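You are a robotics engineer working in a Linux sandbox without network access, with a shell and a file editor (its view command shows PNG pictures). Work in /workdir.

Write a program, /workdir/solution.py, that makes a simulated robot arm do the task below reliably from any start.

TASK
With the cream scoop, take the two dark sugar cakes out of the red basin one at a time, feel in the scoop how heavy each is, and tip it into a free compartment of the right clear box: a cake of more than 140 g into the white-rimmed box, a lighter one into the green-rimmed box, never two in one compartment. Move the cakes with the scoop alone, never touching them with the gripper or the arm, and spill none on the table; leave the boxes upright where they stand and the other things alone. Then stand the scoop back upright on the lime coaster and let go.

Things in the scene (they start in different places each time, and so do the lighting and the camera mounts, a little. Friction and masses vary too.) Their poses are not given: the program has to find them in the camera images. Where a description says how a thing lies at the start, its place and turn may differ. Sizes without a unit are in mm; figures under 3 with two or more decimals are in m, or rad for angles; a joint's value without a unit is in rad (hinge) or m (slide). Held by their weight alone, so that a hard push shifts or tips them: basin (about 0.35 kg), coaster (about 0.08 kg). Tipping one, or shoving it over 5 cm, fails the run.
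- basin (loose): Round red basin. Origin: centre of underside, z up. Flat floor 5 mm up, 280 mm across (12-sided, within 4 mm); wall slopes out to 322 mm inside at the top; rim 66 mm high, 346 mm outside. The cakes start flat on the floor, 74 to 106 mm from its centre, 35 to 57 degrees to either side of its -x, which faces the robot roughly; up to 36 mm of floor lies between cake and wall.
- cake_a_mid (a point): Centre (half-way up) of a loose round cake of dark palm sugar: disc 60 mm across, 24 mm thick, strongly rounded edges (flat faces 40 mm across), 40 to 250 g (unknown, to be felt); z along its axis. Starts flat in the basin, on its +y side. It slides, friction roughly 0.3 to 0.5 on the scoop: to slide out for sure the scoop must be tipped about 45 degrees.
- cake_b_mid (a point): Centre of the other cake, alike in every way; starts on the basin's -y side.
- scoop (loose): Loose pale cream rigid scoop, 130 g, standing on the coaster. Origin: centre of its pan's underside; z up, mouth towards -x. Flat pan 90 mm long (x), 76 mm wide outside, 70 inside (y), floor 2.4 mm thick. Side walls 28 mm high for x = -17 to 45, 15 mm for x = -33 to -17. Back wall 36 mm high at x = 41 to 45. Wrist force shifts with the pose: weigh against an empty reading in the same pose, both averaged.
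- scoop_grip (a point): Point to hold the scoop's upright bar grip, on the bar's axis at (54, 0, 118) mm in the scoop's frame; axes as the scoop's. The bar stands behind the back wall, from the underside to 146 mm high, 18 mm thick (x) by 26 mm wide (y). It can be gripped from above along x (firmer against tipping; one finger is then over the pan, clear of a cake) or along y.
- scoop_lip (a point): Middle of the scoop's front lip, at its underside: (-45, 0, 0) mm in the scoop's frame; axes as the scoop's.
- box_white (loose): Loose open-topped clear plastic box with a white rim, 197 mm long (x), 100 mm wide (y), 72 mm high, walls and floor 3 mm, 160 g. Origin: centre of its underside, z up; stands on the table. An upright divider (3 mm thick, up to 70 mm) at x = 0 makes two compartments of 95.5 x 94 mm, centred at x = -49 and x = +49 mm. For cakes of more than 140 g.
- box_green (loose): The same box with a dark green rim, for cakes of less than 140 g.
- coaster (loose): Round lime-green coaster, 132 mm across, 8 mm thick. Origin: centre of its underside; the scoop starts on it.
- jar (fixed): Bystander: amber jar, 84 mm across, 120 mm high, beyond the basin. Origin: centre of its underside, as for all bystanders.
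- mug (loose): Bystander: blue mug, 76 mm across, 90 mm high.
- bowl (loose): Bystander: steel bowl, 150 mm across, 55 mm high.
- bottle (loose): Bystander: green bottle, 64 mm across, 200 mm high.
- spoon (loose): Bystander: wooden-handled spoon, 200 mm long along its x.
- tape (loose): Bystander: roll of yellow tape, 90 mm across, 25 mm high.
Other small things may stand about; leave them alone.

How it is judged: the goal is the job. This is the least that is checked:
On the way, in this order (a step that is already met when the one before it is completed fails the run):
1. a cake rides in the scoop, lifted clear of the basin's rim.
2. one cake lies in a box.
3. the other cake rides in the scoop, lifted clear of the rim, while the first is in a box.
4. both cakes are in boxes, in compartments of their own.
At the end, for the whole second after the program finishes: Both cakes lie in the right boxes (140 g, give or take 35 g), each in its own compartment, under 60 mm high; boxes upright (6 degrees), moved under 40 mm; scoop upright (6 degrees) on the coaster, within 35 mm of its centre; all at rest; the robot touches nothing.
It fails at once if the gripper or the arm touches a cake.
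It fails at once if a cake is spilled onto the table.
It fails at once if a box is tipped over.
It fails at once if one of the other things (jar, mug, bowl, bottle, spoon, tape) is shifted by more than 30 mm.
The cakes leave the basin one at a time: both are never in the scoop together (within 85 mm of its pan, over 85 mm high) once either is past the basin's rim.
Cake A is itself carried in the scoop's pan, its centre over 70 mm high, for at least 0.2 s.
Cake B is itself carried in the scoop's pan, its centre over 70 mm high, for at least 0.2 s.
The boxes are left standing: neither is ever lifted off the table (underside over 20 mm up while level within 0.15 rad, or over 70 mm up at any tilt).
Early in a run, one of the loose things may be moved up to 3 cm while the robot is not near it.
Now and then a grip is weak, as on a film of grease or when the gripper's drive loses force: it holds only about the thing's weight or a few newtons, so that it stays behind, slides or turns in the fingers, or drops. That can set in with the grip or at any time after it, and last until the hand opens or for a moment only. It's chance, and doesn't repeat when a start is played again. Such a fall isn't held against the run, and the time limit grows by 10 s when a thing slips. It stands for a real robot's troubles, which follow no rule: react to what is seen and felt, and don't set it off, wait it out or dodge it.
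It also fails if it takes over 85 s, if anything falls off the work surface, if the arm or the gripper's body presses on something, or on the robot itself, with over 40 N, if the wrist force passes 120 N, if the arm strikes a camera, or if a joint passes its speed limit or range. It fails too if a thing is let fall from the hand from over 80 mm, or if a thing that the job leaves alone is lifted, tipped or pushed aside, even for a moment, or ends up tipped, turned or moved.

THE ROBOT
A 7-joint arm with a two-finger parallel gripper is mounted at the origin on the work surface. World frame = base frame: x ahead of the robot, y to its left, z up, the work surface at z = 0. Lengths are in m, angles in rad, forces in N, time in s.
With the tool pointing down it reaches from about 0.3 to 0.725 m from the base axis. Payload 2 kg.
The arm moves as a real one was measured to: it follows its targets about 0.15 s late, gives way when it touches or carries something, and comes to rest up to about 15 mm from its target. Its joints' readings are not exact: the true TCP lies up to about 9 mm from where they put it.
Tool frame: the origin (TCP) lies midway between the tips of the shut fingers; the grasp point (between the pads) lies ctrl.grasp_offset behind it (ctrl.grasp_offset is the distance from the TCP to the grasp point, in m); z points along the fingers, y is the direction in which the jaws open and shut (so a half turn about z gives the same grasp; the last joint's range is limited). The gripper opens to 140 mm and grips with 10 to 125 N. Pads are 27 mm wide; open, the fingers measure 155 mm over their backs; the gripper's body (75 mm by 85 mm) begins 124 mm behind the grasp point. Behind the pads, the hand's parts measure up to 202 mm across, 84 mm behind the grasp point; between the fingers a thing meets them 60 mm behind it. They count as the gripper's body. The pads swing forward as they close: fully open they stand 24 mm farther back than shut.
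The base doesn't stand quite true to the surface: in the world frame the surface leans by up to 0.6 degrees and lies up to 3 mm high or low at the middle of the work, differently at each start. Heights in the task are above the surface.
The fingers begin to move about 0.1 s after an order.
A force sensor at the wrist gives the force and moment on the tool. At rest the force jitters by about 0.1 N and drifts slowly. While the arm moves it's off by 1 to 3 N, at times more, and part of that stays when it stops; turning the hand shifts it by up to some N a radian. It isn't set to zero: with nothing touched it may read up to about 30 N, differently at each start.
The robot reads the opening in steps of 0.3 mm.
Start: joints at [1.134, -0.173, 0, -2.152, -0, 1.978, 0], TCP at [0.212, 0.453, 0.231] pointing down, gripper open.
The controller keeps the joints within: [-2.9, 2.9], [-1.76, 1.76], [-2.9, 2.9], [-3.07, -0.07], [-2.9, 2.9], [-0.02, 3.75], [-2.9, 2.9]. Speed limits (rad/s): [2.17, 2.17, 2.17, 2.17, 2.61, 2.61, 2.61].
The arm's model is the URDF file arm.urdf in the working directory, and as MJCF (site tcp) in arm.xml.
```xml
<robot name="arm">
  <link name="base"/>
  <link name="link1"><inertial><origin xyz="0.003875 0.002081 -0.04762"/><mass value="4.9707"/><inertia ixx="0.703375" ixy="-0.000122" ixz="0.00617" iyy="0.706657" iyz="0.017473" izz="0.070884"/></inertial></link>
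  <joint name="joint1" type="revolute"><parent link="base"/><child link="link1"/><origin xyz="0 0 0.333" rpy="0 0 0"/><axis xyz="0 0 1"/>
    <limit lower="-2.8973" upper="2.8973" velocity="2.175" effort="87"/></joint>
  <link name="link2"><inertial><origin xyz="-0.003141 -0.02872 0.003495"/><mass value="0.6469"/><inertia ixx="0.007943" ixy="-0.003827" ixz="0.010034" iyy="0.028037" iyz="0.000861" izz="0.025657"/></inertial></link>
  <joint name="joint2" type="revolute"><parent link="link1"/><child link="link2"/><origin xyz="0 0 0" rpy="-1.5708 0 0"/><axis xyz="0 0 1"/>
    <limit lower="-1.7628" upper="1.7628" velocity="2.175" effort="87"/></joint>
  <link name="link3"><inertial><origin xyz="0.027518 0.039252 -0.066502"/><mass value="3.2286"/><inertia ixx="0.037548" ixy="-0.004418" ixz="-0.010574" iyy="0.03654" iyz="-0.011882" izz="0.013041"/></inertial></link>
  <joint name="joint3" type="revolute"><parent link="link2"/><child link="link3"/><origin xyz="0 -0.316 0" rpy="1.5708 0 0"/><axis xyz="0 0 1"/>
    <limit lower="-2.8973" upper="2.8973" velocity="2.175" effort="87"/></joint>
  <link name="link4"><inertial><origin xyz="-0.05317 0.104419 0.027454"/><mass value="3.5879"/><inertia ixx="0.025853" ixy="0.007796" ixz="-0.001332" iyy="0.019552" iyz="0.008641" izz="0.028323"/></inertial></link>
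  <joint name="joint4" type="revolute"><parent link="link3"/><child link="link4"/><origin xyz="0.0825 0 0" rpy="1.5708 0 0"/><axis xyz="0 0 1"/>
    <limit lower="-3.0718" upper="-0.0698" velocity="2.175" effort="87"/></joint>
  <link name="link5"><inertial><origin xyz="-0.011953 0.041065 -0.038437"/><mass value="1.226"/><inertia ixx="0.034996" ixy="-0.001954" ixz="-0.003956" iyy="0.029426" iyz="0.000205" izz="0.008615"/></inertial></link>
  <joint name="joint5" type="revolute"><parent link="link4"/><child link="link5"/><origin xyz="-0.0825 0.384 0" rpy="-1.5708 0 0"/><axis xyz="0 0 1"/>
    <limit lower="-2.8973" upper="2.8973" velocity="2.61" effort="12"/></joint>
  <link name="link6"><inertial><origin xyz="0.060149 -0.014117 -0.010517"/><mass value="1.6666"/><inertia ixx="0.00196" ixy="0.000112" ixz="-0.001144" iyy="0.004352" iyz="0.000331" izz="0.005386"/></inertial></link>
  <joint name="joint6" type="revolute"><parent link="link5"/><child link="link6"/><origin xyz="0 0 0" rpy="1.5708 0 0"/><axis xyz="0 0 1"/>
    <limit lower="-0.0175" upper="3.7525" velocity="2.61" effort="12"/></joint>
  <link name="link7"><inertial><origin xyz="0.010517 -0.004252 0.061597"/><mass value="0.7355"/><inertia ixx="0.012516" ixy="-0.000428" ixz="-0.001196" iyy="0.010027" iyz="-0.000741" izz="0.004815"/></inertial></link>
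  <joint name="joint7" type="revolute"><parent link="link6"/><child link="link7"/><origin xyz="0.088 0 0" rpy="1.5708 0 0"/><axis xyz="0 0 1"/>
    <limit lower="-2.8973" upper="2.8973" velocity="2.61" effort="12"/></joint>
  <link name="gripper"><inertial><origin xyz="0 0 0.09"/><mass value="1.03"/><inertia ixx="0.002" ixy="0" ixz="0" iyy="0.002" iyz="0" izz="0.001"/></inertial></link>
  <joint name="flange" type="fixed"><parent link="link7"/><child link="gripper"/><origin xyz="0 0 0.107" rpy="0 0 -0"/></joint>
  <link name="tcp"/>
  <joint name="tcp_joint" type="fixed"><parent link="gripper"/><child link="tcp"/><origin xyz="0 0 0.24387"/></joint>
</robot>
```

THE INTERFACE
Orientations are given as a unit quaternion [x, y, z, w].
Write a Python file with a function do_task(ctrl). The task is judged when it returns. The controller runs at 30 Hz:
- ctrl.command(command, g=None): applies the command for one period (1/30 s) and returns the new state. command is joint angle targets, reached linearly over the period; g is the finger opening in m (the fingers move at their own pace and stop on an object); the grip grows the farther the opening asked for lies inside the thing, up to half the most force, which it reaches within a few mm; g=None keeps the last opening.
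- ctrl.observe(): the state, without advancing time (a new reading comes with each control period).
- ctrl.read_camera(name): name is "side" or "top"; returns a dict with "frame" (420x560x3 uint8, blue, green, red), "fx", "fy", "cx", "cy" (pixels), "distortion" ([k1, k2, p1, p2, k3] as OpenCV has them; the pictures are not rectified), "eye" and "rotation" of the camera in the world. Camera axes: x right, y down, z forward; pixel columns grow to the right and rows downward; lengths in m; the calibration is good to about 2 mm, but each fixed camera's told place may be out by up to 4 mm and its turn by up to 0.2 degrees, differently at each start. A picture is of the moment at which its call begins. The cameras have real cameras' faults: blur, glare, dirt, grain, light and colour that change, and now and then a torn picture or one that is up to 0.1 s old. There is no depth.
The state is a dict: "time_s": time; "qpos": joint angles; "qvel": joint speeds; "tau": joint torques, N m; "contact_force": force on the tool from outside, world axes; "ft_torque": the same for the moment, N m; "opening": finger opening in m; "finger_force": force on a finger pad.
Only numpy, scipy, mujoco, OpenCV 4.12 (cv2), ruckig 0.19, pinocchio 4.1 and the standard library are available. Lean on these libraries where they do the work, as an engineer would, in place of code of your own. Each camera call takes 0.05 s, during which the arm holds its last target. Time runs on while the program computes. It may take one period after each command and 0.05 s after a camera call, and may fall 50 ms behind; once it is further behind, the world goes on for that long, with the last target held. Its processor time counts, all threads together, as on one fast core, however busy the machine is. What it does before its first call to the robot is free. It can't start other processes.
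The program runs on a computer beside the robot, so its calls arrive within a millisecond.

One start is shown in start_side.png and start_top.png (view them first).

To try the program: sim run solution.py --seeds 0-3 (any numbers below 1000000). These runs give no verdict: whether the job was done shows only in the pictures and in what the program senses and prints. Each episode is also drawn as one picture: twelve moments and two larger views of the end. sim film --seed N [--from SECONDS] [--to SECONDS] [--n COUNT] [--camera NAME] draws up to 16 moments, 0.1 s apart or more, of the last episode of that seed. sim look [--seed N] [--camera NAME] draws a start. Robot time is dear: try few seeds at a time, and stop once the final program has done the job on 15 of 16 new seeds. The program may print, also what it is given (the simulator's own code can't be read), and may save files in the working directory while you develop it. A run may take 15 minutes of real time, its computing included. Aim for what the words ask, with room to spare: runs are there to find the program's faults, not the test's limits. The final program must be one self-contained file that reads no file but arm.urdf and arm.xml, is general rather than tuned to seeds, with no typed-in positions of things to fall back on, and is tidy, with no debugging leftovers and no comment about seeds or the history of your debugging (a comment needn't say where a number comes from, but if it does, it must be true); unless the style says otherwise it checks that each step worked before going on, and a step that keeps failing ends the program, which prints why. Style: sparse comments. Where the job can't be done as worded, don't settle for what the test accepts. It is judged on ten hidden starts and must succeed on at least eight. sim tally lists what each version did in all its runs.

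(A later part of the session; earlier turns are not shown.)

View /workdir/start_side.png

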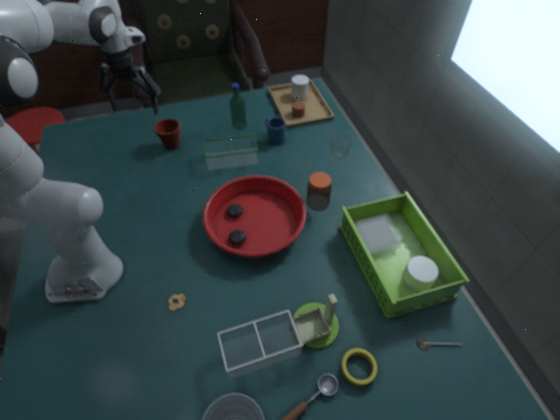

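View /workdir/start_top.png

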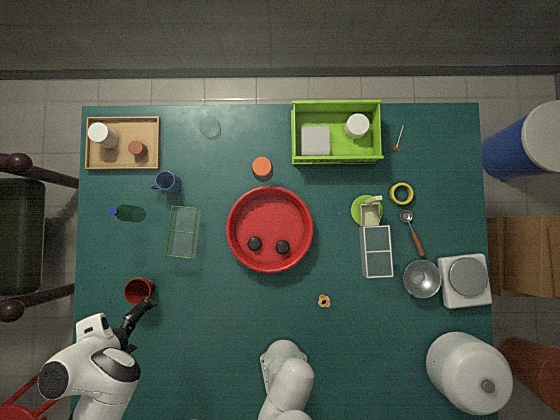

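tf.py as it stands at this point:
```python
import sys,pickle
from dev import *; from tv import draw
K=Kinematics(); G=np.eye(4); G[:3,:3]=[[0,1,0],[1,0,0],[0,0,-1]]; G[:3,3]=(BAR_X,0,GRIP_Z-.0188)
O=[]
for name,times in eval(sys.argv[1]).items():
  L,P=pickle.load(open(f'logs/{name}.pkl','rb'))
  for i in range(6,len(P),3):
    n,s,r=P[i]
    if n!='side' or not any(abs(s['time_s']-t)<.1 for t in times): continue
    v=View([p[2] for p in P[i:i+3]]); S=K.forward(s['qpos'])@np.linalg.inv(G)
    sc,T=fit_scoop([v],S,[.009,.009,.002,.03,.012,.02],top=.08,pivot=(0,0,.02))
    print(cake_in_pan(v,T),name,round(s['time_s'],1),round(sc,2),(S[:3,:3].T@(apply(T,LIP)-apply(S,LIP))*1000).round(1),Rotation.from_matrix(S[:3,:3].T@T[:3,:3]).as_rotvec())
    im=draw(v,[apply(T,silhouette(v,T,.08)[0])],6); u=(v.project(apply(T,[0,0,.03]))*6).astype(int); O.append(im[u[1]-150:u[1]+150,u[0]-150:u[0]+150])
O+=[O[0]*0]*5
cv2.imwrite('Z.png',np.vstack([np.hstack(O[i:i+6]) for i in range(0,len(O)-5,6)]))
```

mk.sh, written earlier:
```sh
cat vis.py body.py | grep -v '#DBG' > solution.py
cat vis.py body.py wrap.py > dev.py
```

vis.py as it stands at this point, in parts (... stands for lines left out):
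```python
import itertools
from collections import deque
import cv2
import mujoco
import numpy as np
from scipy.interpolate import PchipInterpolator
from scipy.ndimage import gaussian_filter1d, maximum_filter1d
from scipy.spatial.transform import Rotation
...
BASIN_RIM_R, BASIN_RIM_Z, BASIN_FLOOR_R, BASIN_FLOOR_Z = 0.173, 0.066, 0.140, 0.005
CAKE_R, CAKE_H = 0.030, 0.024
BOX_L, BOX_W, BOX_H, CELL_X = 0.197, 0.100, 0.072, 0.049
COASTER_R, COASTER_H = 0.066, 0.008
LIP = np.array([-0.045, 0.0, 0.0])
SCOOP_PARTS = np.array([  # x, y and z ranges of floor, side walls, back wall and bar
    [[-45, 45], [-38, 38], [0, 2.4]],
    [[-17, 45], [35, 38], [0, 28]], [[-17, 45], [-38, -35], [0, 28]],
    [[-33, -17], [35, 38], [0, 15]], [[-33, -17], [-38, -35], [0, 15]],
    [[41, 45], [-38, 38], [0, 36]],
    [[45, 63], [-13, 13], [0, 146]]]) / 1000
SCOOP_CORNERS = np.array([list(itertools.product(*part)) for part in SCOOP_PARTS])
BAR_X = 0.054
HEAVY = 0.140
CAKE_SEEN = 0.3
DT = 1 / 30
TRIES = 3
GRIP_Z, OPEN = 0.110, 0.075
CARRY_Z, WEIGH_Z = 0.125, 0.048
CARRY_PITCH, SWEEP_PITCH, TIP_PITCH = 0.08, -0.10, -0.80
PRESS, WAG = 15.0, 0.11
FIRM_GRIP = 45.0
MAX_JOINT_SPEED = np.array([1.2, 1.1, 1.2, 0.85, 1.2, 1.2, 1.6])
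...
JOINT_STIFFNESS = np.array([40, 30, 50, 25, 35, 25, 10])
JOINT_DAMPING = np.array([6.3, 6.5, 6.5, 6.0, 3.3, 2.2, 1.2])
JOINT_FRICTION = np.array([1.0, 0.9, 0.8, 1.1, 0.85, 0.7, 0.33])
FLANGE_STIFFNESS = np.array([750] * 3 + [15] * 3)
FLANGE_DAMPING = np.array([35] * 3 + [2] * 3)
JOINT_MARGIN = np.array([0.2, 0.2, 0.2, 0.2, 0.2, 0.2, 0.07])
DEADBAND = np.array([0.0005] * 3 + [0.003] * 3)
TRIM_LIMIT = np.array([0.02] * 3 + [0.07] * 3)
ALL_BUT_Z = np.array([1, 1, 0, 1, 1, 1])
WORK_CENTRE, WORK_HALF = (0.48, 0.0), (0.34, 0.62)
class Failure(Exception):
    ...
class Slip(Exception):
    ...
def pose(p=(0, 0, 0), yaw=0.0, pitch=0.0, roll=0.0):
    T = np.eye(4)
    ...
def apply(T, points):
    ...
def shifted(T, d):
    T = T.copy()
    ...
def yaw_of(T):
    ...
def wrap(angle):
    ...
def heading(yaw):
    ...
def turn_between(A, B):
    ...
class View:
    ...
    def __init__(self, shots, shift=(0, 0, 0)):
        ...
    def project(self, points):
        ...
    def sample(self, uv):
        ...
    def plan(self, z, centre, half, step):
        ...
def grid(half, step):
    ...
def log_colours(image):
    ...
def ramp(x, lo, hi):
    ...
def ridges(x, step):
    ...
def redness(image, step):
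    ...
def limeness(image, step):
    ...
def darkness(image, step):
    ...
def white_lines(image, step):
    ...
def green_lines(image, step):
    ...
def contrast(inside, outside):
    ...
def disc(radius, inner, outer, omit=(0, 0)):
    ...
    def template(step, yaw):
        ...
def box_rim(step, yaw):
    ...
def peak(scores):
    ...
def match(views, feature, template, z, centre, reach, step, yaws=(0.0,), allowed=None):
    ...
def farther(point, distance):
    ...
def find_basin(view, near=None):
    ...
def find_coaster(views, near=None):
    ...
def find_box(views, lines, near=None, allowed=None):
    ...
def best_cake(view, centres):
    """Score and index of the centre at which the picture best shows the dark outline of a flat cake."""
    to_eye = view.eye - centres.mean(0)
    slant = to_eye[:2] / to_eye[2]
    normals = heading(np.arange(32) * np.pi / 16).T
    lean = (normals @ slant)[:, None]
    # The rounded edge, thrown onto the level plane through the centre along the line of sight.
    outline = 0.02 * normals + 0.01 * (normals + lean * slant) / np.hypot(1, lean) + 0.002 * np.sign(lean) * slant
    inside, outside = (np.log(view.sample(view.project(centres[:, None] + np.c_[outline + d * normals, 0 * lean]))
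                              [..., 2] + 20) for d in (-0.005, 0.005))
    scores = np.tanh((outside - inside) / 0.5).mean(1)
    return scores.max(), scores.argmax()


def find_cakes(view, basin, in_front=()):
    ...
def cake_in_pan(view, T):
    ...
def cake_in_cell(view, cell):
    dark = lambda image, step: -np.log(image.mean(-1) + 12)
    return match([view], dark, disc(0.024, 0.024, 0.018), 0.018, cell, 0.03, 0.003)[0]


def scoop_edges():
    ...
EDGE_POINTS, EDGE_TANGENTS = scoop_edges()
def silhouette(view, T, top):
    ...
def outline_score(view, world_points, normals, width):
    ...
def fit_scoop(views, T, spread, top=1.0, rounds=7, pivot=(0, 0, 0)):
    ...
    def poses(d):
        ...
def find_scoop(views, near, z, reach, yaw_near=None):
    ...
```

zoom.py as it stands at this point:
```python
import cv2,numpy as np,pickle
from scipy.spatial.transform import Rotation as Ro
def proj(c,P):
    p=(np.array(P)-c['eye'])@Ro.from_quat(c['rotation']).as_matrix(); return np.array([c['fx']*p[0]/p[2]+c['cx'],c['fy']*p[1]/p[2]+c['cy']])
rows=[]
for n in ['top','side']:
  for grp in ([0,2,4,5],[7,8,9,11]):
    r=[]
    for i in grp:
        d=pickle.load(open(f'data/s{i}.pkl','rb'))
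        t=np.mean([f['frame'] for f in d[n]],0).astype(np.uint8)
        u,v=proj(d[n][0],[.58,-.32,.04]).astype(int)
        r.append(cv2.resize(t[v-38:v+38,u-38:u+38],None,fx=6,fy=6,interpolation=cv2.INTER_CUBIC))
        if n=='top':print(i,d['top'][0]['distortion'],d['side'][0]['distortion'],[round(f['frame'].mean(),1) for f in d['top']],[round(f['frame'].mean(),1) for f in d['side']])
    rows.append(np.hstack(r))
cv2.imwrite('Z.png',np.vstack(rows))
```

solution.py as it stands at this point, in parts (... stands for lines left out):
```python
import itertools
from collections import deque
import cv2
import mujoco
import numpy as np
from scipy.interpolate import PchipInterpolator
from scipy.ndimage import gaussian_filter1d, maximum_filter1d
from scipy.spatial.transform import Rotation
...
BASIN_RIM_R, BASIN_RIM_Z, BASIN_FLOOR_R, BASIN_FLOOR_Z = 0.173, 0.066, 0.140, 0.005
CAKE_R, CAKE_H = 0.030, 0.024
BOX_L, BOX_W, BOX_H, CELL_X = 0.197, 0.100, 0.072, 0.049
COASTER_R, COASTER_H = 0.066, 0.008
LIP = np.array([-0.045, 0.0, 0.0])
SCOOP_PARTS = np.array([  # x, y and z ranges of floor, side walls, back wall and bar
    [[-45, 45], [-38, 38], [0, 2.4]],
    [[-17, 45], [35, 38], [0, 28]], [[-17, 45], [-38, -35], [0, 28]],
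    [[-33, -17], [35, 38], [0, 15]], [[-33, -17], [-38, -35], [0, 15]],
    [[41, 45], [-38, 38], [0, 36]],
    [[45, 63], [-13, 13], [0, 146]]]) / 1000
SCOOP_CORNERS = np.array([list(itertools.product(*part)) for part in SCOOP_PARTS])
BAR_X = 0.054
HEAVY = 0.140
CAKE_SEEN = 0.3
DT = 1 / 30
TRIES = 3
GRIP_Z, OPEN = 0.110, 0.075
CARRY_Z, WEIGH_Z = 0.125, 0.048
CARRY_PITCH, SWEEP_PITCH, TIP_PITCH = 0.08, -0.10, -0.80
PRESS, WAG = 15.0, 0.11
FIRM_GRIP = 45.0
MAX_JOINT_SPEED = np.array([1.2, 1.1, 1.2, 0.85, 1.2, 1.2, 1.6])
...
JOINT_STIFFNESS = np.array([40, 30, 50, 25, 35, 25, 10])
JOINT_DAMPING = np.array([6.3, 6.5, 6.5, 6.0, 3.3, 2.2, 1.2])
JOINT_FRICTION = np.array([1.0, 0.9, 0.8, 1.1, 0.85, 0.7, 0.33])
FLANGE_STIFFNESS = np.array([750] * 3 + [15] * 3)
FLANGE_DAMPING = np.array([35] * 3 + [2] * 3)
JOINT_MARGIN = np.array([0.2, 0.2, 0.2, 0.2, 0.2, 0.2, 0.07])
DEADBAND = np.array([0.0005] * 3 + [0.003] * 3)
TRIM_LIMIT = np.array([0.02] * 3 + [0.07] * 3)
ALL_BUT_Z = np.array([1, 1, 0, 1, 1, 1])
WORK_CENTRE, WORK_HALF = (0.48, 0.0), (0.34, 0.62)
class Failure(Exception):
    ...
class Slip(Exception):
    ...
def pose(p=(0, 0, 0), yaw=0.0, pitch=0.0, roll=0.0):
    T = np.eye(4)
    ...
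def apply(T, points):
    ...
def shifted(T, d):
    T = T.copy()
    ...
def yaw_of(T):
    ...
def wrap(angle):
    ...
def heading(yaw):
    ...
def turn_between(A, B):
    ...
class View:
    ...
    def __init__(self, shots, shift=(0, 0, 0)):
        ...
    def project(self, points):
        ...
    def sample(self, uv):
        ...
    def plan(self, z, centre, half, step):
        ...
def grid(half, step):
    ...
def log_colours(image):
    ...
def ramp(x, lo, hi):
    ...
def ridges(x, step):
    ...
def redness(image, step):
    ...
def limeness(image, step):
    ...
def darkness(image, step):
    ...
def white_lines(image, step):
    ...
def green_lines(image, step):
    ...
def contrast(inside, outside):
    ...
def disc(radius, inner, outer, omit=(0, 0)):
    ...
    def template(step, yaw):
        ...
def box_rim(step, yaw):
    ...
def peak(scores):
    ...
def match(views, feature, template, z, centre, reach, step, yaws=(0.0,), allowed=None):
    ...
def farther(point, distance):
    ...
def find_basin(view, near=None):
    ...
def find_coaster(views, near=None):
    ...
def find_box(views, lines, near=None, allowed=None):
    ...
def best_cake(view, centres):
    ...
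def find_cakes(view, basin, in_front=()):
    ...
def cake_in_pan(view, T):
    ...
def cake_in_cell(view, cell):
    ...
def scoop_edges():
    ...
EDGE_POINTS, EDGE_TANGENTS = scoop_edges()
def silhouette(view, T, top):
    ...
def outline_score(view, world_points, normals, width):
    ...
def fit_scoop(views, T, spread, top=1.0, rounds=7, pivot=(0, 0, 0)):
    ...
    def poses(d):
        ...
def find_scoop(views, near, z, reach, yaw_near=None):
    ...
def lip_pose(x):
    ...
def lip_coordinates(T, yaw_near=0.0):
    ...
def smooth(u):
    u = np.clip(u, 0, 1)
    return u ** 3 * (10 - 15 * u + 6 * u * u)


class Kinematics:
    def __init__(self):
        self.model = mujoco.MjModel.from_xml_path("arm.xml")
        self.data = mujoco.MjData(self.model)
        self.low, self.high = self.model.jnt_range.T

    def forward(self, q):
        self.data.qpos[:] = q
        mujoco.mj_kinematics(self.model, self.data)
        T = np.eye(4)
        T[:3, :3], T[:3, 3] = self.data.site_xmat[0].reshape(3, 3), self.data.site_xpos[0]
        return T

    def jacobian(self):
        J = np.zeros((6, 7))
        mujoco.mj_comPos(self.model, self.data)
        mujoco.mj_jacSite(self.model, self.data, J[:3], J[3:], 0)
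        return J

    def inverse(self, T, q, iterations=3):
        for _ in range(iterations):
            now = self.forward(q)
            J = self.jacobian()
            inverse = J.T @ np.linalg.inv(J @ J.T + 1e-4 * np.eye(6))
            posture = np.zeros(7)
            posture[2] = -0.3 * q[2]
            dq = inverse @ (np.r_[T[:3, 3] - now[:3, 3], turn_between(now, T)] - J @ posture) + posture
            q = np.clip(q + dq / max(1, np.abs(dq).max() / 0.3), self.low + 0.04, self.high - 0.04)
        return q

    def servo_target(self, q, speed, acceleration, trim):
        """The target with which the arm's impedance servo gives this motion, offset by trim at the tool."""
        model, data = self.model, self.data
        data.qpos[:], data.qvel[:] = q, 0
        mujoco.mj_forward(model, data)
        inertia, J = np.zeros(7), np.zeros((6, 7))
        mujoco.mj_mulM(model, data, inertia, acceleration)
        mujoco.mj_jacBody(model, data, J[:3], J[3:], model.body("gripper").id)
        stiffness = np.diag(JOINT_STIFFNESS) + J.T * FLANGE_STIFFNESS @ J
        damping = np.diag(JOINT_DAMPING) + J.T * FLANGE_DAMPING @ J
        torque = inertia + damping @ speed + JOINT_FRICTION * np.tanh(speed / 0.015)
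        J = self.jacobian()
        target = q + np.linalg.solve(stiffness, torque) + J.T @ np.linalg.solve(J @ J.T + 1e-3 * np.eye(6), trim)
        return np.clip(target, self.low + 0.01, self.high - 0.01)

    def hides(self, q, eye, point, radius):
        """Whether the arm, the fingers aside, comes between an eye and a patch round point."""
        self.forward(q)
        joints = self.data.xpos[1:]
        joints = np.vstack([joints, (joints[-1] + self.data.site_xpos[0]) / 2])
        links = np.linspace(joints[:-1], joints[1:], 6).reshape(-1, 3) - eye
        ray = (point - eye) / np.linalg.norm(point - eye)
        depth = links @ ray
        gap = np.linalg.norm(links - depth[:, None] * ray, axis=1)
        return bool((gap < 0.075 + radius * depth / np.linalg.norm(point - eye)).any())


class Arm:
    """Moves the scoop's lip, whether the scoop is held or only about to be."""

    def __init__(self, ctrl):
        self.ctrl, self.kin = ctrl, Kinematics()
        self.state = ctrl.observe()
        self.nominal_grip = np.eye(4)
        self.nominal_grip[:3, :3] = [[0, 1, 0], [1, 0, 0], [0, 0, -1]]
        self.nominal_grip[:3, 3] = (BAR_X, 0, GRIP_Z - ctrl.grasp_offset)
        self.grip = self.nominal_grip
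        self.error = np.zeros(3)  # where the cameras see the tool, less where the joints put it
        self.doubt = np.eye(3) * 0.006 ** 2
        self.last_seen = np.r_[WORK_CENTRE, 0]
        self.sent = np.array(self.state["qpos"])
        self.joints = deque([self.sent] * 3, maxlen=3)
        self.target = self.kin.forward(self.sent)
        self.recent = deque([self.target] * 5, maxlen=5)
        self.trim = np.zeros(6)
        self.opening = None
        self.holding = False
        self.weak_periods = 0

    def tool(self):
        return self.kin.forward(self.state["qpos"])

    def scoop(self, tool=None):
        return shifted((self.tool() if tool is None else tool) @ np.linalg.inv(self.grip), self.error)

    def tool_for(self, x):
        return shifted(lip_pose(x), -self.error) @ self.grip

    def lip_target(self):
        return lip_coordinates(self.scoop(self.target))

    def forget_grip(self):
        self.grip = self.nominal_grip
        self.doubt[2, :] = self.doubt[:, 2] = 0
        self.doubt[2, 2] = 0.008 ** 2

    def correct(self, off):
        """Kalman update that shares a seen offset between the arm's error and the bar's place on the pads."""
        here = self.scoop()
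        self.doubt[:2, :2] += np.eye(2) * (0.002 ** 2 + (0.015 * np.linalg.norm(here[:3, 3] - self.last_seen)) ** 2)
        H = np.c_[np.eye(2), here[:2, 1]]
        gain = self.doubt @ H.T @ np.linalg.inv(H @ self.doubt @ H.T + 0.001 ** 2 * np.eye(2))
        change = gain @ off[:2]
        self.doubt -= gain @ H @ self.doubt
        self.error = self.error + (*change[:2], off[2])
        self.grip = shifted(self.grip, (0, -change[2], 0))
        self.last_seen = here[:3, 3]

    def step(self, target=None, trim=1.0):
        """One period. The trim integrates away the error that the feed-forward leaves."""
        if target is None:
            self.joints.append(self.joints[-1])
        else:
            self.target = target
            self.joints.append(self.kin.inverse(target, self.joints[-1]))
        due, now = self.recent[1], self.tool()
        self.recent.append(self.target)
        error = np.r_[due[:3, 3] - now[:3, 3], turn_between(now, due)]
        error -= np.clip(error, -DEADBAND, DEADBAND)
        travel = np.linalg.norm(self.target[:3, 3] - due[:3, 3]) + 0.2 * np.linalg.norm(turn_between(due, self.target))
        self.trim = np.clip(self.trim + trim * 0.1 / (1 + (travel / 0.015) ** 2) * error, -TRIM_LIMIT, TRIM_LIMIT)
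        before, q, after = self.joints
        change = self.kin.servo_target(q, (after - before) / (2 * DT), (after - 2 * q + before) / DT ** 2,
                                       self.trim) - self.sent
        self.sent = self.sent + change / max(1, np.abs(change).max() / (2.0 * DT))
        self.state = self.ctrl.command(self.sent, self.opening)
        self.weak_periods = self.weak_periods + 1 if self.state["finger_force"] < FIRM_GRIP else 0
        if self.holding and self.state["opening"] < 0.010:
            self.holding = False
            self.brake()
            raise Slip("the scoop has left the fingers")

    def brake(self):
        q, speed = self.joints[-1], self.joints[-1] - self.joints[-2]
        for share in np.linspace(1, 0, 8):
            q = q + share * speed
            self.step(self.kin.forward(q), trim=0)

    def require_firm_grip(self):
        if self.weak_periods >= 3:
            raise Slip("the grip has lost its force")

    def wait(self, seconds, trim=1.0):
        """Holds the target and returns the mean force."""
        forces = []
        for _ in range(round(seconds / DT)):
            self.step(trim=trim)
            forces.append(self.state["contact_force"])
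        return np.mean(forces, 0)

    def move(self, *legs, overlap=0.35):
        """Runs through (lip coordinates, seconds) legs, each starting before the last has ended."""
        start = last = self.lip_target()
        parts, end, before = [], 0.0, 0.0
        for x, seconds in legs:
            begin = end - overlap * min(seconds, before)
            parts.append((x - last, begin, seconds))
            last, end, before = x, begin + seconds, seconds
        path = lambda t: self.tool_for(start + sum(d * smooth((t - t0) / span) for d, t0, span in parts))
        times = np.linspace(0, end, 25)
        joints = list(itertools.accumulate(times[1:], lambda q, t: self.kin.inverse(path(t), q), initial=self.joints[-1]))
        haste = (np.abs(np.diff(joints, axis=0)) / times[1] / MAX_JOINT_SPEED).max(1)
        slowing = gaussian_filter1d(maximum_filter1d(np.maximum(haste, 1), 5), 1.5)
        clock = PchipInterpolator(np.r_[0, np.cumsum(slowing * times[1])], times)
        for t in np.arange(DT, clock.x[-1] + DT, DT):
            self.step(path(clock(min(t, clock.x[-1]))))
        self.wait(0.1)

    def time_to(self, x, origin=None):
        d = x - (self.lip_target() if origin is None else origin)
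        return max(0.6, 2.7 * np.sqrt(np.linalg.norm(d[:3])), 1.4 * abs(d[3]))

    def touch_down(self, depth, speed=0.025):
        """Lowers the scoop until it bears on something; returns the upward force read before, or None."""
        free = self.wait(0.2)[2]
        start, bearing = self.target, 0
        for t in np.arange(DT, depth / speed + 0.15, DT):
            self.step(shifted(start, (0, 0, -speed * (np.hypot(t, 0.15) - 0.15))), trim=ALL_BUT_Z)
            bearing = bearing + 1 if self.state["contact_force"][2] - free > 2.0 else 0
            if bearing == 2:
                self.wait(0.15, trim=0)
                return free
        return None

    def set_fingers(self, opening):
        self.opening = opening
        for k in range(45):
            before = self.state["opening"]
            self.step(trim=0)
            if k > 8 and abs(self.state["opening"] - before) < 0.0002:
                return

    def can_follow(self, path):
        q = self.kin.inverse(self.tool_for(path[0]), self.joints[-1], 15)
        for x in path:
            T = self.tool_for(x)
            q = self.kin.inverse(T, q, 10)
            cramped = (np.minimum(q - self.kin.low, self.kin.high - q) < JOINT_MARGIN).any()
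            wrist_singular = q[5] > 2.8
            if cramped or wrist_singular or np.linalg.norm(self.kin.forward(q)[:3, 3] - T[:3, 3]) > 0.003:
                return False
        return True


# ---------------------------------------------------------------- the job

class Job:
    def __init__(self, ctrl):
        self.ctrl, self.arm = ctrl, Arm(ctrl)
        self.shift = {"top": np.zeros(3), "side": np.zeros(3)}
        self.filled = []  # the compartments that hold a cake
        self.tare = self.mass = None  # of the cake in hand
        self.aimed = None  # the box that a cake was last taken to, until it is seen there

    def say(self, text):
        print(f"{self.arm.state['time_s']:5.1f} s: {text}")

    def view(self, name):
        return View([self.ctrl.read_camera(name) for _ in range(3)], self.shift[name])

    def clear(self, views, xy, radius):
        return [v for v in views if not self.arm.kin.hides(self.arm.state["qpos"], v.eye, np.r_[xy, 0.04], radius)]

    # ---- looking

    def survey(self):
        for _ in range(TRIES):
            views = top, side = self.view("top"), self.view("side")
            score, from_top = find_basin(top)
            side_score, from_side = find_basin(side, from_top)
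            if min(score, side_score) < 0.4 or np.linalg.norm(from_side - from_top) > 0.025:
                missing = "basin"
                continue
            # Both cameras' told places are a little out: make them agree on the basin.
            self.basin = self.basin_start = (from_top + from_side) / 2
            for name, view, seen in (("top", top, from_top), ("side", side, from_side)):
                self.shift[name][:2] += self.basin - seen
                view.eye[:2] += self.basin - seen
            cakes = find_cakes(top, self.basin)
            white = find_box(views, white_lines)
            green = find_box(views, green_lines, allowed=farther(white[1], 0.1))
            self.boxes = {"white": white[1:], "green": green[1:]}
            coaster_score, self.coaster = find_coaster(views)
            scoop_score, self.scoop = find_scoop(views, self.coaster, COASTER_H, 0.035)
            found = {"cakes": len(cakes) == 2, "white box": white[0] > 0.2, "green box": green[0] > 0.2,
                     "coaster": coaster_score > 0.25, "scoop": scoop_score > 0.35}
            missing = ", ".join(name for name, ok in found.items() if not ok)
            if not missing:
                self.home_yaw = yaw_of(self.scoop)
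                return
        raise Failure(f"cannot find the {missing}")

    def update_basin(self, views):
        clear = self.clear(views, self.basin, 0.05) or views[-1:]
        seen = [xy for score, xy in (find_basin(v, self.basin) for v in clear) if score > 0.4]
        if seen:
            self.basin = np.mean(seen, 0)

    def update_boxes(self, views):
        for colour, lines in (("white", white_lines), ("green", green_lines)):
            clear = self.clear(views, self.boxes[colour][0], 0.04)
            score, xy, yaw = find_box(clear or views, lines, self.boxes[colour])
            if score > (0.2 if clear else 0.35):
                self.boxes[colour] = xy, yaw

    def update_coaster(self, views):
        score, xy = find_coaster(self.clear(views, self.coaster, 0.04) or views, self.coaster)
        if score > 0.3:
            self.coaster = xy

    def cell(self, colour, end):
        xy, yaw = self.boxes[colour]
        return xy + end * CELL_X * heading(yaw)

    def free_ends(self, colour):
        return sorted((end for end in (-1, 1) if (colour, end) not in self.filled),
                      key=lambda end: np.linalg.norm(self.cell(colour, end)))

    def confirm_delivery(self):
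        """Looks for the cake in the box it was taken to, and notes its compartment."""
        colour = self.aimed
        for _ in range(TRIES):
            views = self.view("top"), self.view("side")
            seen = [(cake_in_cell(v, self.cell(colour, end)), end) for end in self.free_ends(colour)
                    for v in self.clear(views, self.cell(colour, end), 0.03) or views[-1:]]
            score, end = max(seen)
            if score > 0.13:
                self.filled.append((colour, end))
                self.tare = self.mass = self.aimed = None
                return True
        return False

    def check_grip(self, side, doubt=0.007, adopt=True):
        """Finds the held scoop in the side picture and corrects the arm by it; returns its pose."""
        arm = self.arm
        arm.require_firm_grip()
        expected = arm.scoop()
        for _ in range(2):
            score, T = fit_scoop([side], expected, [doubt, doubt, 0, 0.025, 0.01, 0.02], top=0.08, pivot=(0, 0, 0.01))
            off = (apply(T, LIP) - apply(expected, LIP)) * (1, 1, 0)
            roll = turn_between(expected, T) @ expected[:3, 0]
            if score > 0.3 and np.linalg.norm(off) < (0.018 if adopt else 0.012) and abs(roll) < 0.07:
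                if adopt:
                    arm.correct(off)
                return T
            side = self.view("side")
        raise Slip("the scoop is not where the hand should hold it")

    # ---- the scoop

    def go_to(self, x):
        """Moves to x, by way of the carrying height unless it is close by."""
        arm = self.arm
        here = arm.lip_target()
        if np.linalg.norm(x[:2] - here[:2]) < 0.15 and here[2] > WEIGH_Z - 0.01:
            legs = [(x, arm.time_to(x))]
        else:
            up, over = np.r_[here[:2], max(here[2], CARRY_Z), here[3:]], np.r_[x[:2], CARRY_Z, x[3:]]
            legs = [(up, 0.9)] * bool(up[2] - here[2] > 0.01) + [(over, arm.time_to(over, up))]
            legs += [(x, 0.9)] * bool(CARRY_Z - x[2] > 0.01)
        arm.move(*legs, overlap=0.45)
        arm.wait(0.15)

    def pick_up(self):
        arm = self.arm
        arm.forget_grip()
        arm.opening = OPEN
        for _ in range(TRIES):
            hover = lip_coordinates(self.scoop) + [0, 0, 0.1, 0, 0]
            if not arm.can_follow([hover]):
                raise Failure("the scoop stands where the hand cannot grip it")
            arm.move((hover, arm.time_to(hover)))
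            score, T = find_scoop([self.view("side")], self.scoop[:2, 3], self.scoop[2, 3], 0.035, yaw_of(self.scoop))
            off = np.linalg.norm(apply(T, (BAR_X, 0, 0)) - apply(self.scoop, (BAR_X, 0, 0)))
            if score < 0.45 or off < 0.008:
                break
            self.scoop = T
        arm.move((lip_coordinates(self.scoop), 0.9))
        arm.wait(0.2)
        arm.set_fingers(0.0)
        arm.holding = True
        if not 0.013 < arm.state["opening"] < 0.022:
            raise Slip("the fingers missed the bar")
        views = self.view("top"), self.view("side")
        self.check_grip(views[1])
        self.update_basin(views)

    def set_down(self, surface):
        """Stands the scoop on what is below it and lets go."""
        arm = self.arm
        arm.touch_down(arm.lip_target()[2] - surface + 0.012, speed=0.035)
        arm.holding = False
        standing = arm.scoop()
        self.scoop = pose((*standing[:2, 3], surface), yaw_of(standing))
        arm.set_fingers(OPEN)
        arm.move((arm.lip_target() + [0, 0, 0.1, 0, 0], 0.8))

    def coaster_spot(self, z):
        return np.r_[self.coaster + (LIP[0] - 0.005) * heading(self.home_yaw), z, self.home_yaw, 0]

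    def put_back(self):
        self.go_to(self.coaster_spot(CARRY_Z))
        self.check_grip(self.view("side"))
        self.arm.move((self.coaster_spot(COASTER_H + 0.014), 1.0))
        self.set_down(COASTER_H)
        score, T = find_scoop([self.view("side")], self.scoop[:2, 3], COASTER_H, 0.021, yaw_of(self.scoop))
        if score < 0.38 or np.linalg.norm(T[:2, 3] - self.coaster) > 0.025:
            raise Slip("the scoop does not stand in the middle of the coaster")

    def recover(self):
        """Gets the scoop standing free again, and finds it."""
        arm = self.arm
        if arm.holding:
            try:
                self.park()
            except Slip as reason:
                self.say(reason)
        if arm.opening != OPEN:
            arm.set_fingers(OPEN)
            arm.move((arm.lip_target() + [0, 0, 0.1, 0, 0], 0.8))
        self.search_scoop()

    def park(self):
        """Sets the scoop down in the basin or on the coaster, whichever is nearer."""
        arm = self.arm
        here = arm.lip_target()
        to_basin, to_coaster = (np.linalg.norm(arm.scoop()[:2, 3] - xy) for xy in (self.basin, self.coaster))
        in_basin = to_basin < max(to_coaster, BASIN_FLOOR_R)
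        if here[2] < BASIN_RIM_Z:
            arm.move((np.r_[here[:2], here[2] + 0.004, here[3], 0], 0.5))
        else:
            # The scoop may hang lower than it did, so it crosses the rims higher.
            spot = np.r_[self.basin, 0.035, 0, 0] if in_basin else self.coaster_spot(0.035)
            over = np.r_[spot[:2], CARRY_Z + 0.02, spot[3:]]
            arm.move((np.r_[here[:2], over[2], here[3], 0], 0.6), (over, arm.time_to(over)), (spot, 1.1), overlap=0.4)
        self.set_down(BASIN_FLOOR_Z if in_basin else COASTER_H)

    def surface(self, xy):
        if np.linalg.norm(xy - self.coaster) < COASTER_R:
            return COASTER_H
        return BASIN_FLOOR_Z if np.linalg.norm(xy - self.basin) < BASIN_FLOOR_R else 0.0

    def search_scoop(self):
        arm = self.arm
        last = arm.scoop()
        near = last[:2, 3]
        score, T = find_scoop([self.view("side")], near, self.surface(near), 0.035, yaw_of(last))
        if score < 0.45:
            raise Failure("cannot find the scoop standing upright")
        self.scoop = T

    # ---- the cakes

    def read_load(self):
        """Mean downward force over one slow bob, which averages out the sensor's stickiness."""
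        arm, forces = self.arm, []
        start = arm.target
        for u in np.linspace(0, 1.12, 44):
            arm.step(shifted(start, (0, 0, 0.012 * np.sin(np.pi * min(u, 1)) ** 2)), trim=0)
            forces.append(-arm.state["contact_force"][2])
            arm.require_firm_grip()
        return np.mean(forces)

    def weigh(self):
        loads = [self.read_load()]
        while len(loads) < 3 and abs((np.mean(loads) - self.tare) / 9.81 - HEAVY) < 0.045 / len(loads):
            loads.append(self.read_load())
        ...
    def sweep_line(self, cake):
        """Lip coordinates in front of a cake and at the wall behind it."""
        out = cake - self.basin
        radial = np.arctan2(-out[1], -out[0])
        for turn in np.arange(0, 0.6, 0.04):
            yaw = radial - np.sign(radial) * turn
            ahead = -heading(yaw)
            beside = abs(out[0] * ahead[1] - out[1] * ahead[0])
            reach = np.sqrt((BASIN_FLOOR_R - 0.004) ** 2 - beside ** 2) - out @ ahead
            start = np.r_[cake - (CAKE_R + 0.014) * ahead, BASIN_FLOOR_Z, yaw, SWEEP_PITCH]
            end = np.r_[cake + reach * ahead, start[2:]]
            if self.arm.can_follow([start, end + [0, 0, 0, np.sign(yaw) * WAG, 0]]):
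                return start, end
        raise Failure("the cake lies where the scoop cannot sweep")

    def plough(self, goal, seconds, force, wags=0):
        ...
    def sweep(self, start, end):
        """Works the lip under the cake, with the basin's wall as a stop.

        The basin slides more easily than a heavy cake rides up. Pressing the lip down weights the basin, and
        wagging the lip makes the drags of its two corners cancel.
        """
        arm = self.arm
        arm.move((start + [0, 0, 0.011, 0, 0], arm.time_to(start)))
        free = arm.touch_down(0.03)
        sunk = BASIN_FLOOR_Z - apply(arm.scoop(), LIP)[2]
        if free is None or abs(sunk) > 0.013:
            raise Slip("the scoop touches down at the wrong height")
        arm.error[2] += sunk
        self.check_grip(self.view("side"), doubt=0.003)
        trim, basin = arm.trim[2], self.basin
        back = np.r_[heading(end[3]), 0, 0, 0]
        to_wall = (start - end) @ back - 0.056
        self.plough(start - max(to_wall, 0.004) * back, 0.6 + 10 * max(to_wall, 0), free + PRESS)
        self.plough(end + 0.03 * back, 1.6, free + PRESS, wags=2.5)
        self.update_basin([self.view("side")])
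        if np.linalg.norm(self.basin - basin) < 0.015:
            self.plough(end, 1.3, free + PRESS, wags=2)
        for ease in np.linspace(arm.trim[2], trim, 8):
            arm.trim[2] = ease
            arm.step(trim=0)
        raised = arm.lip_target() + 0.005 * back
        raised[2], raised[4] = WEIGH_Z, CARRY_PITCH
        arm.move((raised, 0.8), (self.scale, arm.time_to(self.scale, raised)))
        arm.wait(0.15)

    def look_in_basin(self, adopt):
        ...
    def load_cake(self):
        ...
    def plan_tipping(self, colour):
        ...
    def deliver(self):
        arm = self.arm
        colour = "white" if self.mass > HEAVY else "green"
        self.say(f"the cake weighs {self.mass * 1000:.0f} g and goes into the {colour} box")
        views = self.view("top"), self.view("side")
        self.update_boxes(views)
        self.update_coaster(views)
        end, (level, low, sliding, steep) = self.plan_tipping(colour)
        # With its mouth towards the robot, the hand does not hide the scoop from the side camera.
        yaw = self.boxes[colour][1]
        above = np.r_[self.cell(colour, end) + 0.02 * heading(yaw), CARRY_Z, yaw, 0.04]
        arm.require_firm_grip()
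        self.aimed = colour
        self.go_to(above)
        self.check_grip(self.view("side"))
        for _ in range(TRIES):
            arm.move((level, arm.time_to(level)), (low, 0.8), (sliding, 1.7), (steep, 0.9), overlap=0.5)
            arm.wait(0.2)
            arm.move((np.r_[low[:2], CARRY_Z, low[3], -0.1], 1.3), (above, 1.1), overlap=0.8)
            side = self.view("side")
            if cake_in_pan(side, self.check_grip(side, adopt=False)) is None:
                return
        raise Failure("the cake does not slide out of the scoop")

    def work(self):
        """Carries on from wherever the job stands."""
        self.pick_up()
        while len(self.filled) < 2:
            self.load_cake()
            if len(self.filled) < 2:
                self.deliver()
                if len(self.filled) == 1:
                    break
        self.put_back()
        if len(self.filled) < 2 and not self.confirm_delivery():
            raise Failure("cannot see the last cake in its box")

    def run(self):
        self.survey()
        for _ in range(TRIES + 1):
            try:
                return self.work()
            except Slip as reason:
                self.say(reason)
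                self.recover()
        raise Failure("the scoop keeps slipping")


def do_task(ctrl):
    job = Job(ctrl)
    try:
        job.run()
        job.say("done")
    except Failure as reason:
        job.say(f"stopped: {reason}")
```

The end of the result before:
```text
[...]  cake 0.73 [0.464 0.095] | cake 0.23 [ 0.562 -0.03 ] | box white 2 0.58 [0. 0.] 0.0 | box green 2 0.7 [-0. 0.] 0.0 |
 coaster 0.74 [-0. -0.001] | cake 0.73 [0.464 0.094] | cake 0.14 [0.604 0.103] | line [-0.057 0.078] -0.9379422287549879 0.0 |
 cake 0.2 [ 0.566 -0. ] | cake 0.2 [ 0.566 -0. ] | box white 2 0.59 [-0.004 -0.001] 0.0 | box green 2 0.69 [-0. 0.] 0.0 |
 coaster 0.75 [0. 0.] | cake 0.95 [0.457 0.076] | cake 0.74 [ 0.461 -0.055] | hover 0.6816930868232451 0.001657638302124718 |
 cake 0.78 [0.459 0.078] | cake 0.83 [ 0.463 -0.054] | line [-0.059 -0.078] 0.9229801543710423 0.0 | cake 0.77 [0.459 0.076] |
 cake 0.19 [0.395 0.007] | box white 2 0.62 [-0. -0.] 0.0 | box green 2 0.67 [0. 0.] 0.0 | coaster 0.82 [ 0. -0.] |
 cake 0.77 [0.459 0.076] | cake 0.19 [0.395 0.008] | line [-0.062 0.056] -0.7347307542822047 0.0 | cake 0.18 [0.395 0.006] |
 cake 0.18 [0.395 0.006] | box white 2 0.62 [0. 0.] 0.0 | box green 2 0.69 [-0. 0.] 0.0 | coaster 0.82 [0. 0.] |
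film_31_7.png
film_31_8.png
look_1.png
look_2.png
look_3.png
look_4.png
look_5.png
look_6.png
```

```bash
cd /workdir; python - <<'E'
import re
s=open('vis.py').read()
a=s.index("    inside, outside = (np.log(view.sample(view.project(centres"); b=s.index("    return scores.max(), scores.argmax()")
s=s[:a]+'''    core, inside, outside = (np.log(view.sample(view.project(centres[:, None] + np.c_[outline + d * normals, 0 * lean]))
                                    + 20) for d in (-0.014, -0.005, 0.005))
    grey = ramp((core[..., 2] - core[..., 1]).mean(1), 0.5, 0.25)
    scores = np.tanh((outside - inside)[..., 2] / 0.5).mean(1) * grey
'''+s[b:]
s=s.replace("0.018, cell, 0.03, 0.003)","0.018, cell, 0.024, 0.003)")
open('vis.py','w').write(s)
s=open('body.py').read()
a=s.index('        if self.holding and self.state["opening"] < 0.010'); b=s.index("    def brake")
s=s[:a]+'''        if self.holding and self.state["opening"] < 0.010:
            self.holding = self.wary = False
            self.brake()
            raise Slip("the scoop has left the fingers")
        if self.wary and self.weak_periods >= 3:
            self.wary = False
            self.brake()
            raise Slip("the grip has lost its force")

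'''+s[b:]
s=s.replace('''
    def require_firm_grip(self):
        if self.weak_periods >= 3:
            raise Slip("the grip has lost its force")
''','')
s=re.sub(r' +arm.require_firm_grip\(\)\n','',s)
s=s.replace("        self.weak_periods = 0\n","        self.wary = False  # whether a weak grip interrupts the motion\n        self.weak_periods = 0\n")
s=s.replace("        arm.holding = True\n","        arm.holding = arm.wary = True\n")
s=s.replace('''speed=0.035)
        arm.holding = False
''','''speed=0.035)
        arm.holding = arm.wary = False
''')
s=s.replace("score < 0.45 or off < 0.008","score < 0.42 or off < 0.008").replace("from_side - from_top) > 0.025","from_side - from_top) > 0.02").replace("if score > 0.13:","if score > 0.17:")
a=s.index("        score, T = find_scoop([self.view(\"side\")], self.scoop[:2, 3], COASTER_H"); b=s.index("    def park")
s=s[:a]+'''        self.search_scoop()

    def scoop_is_home(self):
        return np.linalg.norm(self.scoop[:2, 3] - self.coaster) < 0.025

    def recover(self):
        """Gets the scoop standing free again, and finds it."""
        arm = self.arm
        arm.wary = False
        if arm.holding:
            try:
                self.park()
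            except Slip as reason:
                self.say(reason)
        if arm.opening != OPEN:
            self.scoop = arm.scoop()
            self.let_go()
        self.search_scoop()
        if self.aimed:
            self.confirm_delivery()

'''+s[b:]
s=s.replace('''        standing = arm.scoop()
        print("   set down", lip_coordinates(standing))  #DBG
        self.scoop = pose((*standing[:2, 3], surface), yaw_of(standing))
        arm.set_fingers(OPEN)
        arm.move((arm.lip_target() + [0, 0, 0.1, 0, 0], 0.8))
''','''        self.scoop = arm.scoop()
        print("   set down", lip_coordinates(self.scoop))  #DBG
        self.let_go()

    def let_go(self):
        self.arm.set_fingers(OPEN)
        self.arm.move((self.arm.lip_target() + [0, 0, 0.1, 0, 0], 0.8))
''')
a=s.index("    def search_scoop"); b=s.index("    # ---- the cakes")
s=s[:a]+'''    def search_scoop(self):
        """Finds the scoop where it was let go; failing that, moves the arm aside and looks farther round."""
        near = self.scoop[:2, 3]
        score, T = find_scoop([self.view("side")], near, self.surface(near), 0.028, yaw_of(self.scoop))
        print("   search", score, lip_coordinates(T), T[:2, 3] - self.coaster)  #DBG
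        if score < 0.48 or self.surface(T[:2, 3]) != self.surface(near):
            aside = np.r_[WORK_CENTRE[0] - 0.08, near[1] + (0.35 if near[1] < 0.12 else -0.4), 0.18, 0, 0]
            self.arm.move((aside, self.arm.time_to(aside)))
            views = self.view("top"), self.view("side")
            self.update_basin(views)
            self.update_coaster(views)
            views = self.clear(views, near, 0.05) or views
            _, T = find_scoop(views, near, self.surface(near), 0.14)
            score, T = find_scoop(views, T[:2, 3], self.surface(T[:2, 3]), 0.014, yaw_of(T))
            print("   wide search", len(views), score, lip_coordinates(T))  #DBG
            if score < 0.42:
                raise Failure("cannot find the scoop standing upright")
        self.scoop = T

'''+s[b:]
a=s.index("        self.plough(start - max"); b=s.index("        raised = arm.lip_target() + 0.005")
s=s[:a]+'''        try:
            self.plough(start - max(to_wall, 0.004) * back, 0.6 + 10 * max(to_wall, 0), free + PRESS)
            self.plough(end + 0.03 * back, 1.6, free + PRESS, wags=2.5)
            self.update_basin([self.view("side")])
            if np.linalg.norm(self.basin - basin) < 0.015:
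                self.plough(end, 1.3, free + PRESS, wags=2)
        finally:
            arm.trim[2] = trim
        arm.wait(0.2, trim=0)
'''+s[b:]
s=s.replace('''            if self.arm.can_follow([start, end + ''','''            fits = np.linalg.norm(start[:2] - 0.108 * ahead - self.basin) < BASIN_FLOOR_R
            if fits and self.arm.can_follow([start, end + ''')
s=s.replace('''            arm.move((level, arm.time_to(level))''','''            arm.wary = False  # once begun, tipping is the quickest way to be rid of the cake
            arm.move((level, arm.time_to(level))''')
s=s.replace('''(above, 1.1), overlap=0.8)
''','''(above, 1.1), overlap=0.8)
            arm.wary = True
''')
a=s.index("    def work"); b=s.index("def do_task")
s=s[:a]+'''    def work(self):
        """Carries on from wherever the job stands."""
        self.pick_up()
        while len(self.filled) < 2:
            self.load_cake()
            if self.mass is not None:
                self.deliver()
                if self.filled:
                    break
        self.put_back()
        if self.aimed and not self.confirm_delivery():
            raise Failure("cannot see the last cake in its box")

    def run(self):
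        self.survey()
        for _ in range(TRIES + 2):
            try:
                self.work()
            except Slip as reason:
                self.say(reason)
                self.recover()
            if len(self.filled) == 2 and self.scoop_is_home():
                return
        raise Failure("the scoop keeps slipping")


'''+s[b:]
open('body.py','w').write(s)
E
sh mk.sh; python - <<'E'
import pickle,glob
from dev import *
import dev
for f in glob.glob('logs/*.pkl'):
    L,P=pickle.load(open(f,'rb')); ff=np.array([l['finger_force'] for l in L if l['g']==0 and l['opening']<.018]); print(f,np.sort(ff)[:4],ff.max())
for i in range(12):
    d=pickle.load(open(f'data/s{i}.pkl','rb')); o=[]
    for n in('top','side'):
        v=View(d[n][:3]); b=find_basin(v)[1]; dev.print=lambda *a:o.append(a[1]); find_cakes(v,b)
    print(i,o)
dev.print=print
E
python tf.py "{68064:[8.6,19,23.6,29.2,31.9],3104:[18.5,24.4,34.3,45,49.4],46304:[23.6,46.8]}" | grep pan | tr '\n' ';'
python -c "
import cv2,numpy as np,glob
I=[cv2.imread(glob.glob(f'pics/film_31_{s}.png')[0])[675:] for s in(4,5,6,7)]
cv2.imwrite('Z.png',np.vstack(I))"
```

View /workdir/Z.png

```text
logs/6720.pkl [60.65  60.651 60.651 60.652] 64.20255661010742
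logs/78976.pkl [60.65  60.675 60.676 60.678] 64.1340959072113
logs/28032.pkl [60.633 60.643 60.655 60.659] 64.4602918624878
logs/46304.pkl [60.661 60.667 60.683 60.686] 65.08454203605652
logs/65824.pkl [60.849 60.851 60.854 60.858] 64.61936116218567
logs/10080.pkl [60.548 60.56  60.569 60.57 ] 64.38915610313416
logs/68064.pkl [60.685 60.705 60.714 60.721] 62.839540243148804
logs/3104.pkl [60.565 60.566 60.566 60.566] 64.1882836818695
0 [0.64, 0.51, 0.83, 0.58]
1 [0.94, 0.92, 0.82, 0.69]
2 [0.95, 0.79, 0.8, 0.52]
3 [0.91, 0.9, 0.81, 0.63]
4 [0.89, 0.91, 0.82, 0.72]
5 [0.93, 0.8, 0.61, 0.54]
6 [0.94, 0.92, 0.75, 0.78]
7 [0.94, 0.94, 0.79, 0.74]
8 [0.95, 0.76, 0.78, 0.85]
9 [0.91, 0.79, 0.82, 0.59]
10 [0.95, 0.9, 0.71, 0.68]
11 [0.78, 0.76, 0.74, 0.8]
   pan 0.11 [0.056 0.014];   pan 0.66 [0.02 0.  ];   pan 0.29 [ 0.014 -0.014];   pan 0.08 [ 0.052 -0.002];   pan 0.08 [0.056 0.012];   pan 0.6 [ 0.022 -0.002];   pan 0.72 [ 0.02  -0.002];   pan 0.13 [0.054 0.01 ];   pan 0.65 [0.02  0.004];   pan 0.62 [0.018 0.004];   pan 0.34 [ 0.016 -0.002];   pan 0.83 [ 0.018 -0.006];
```

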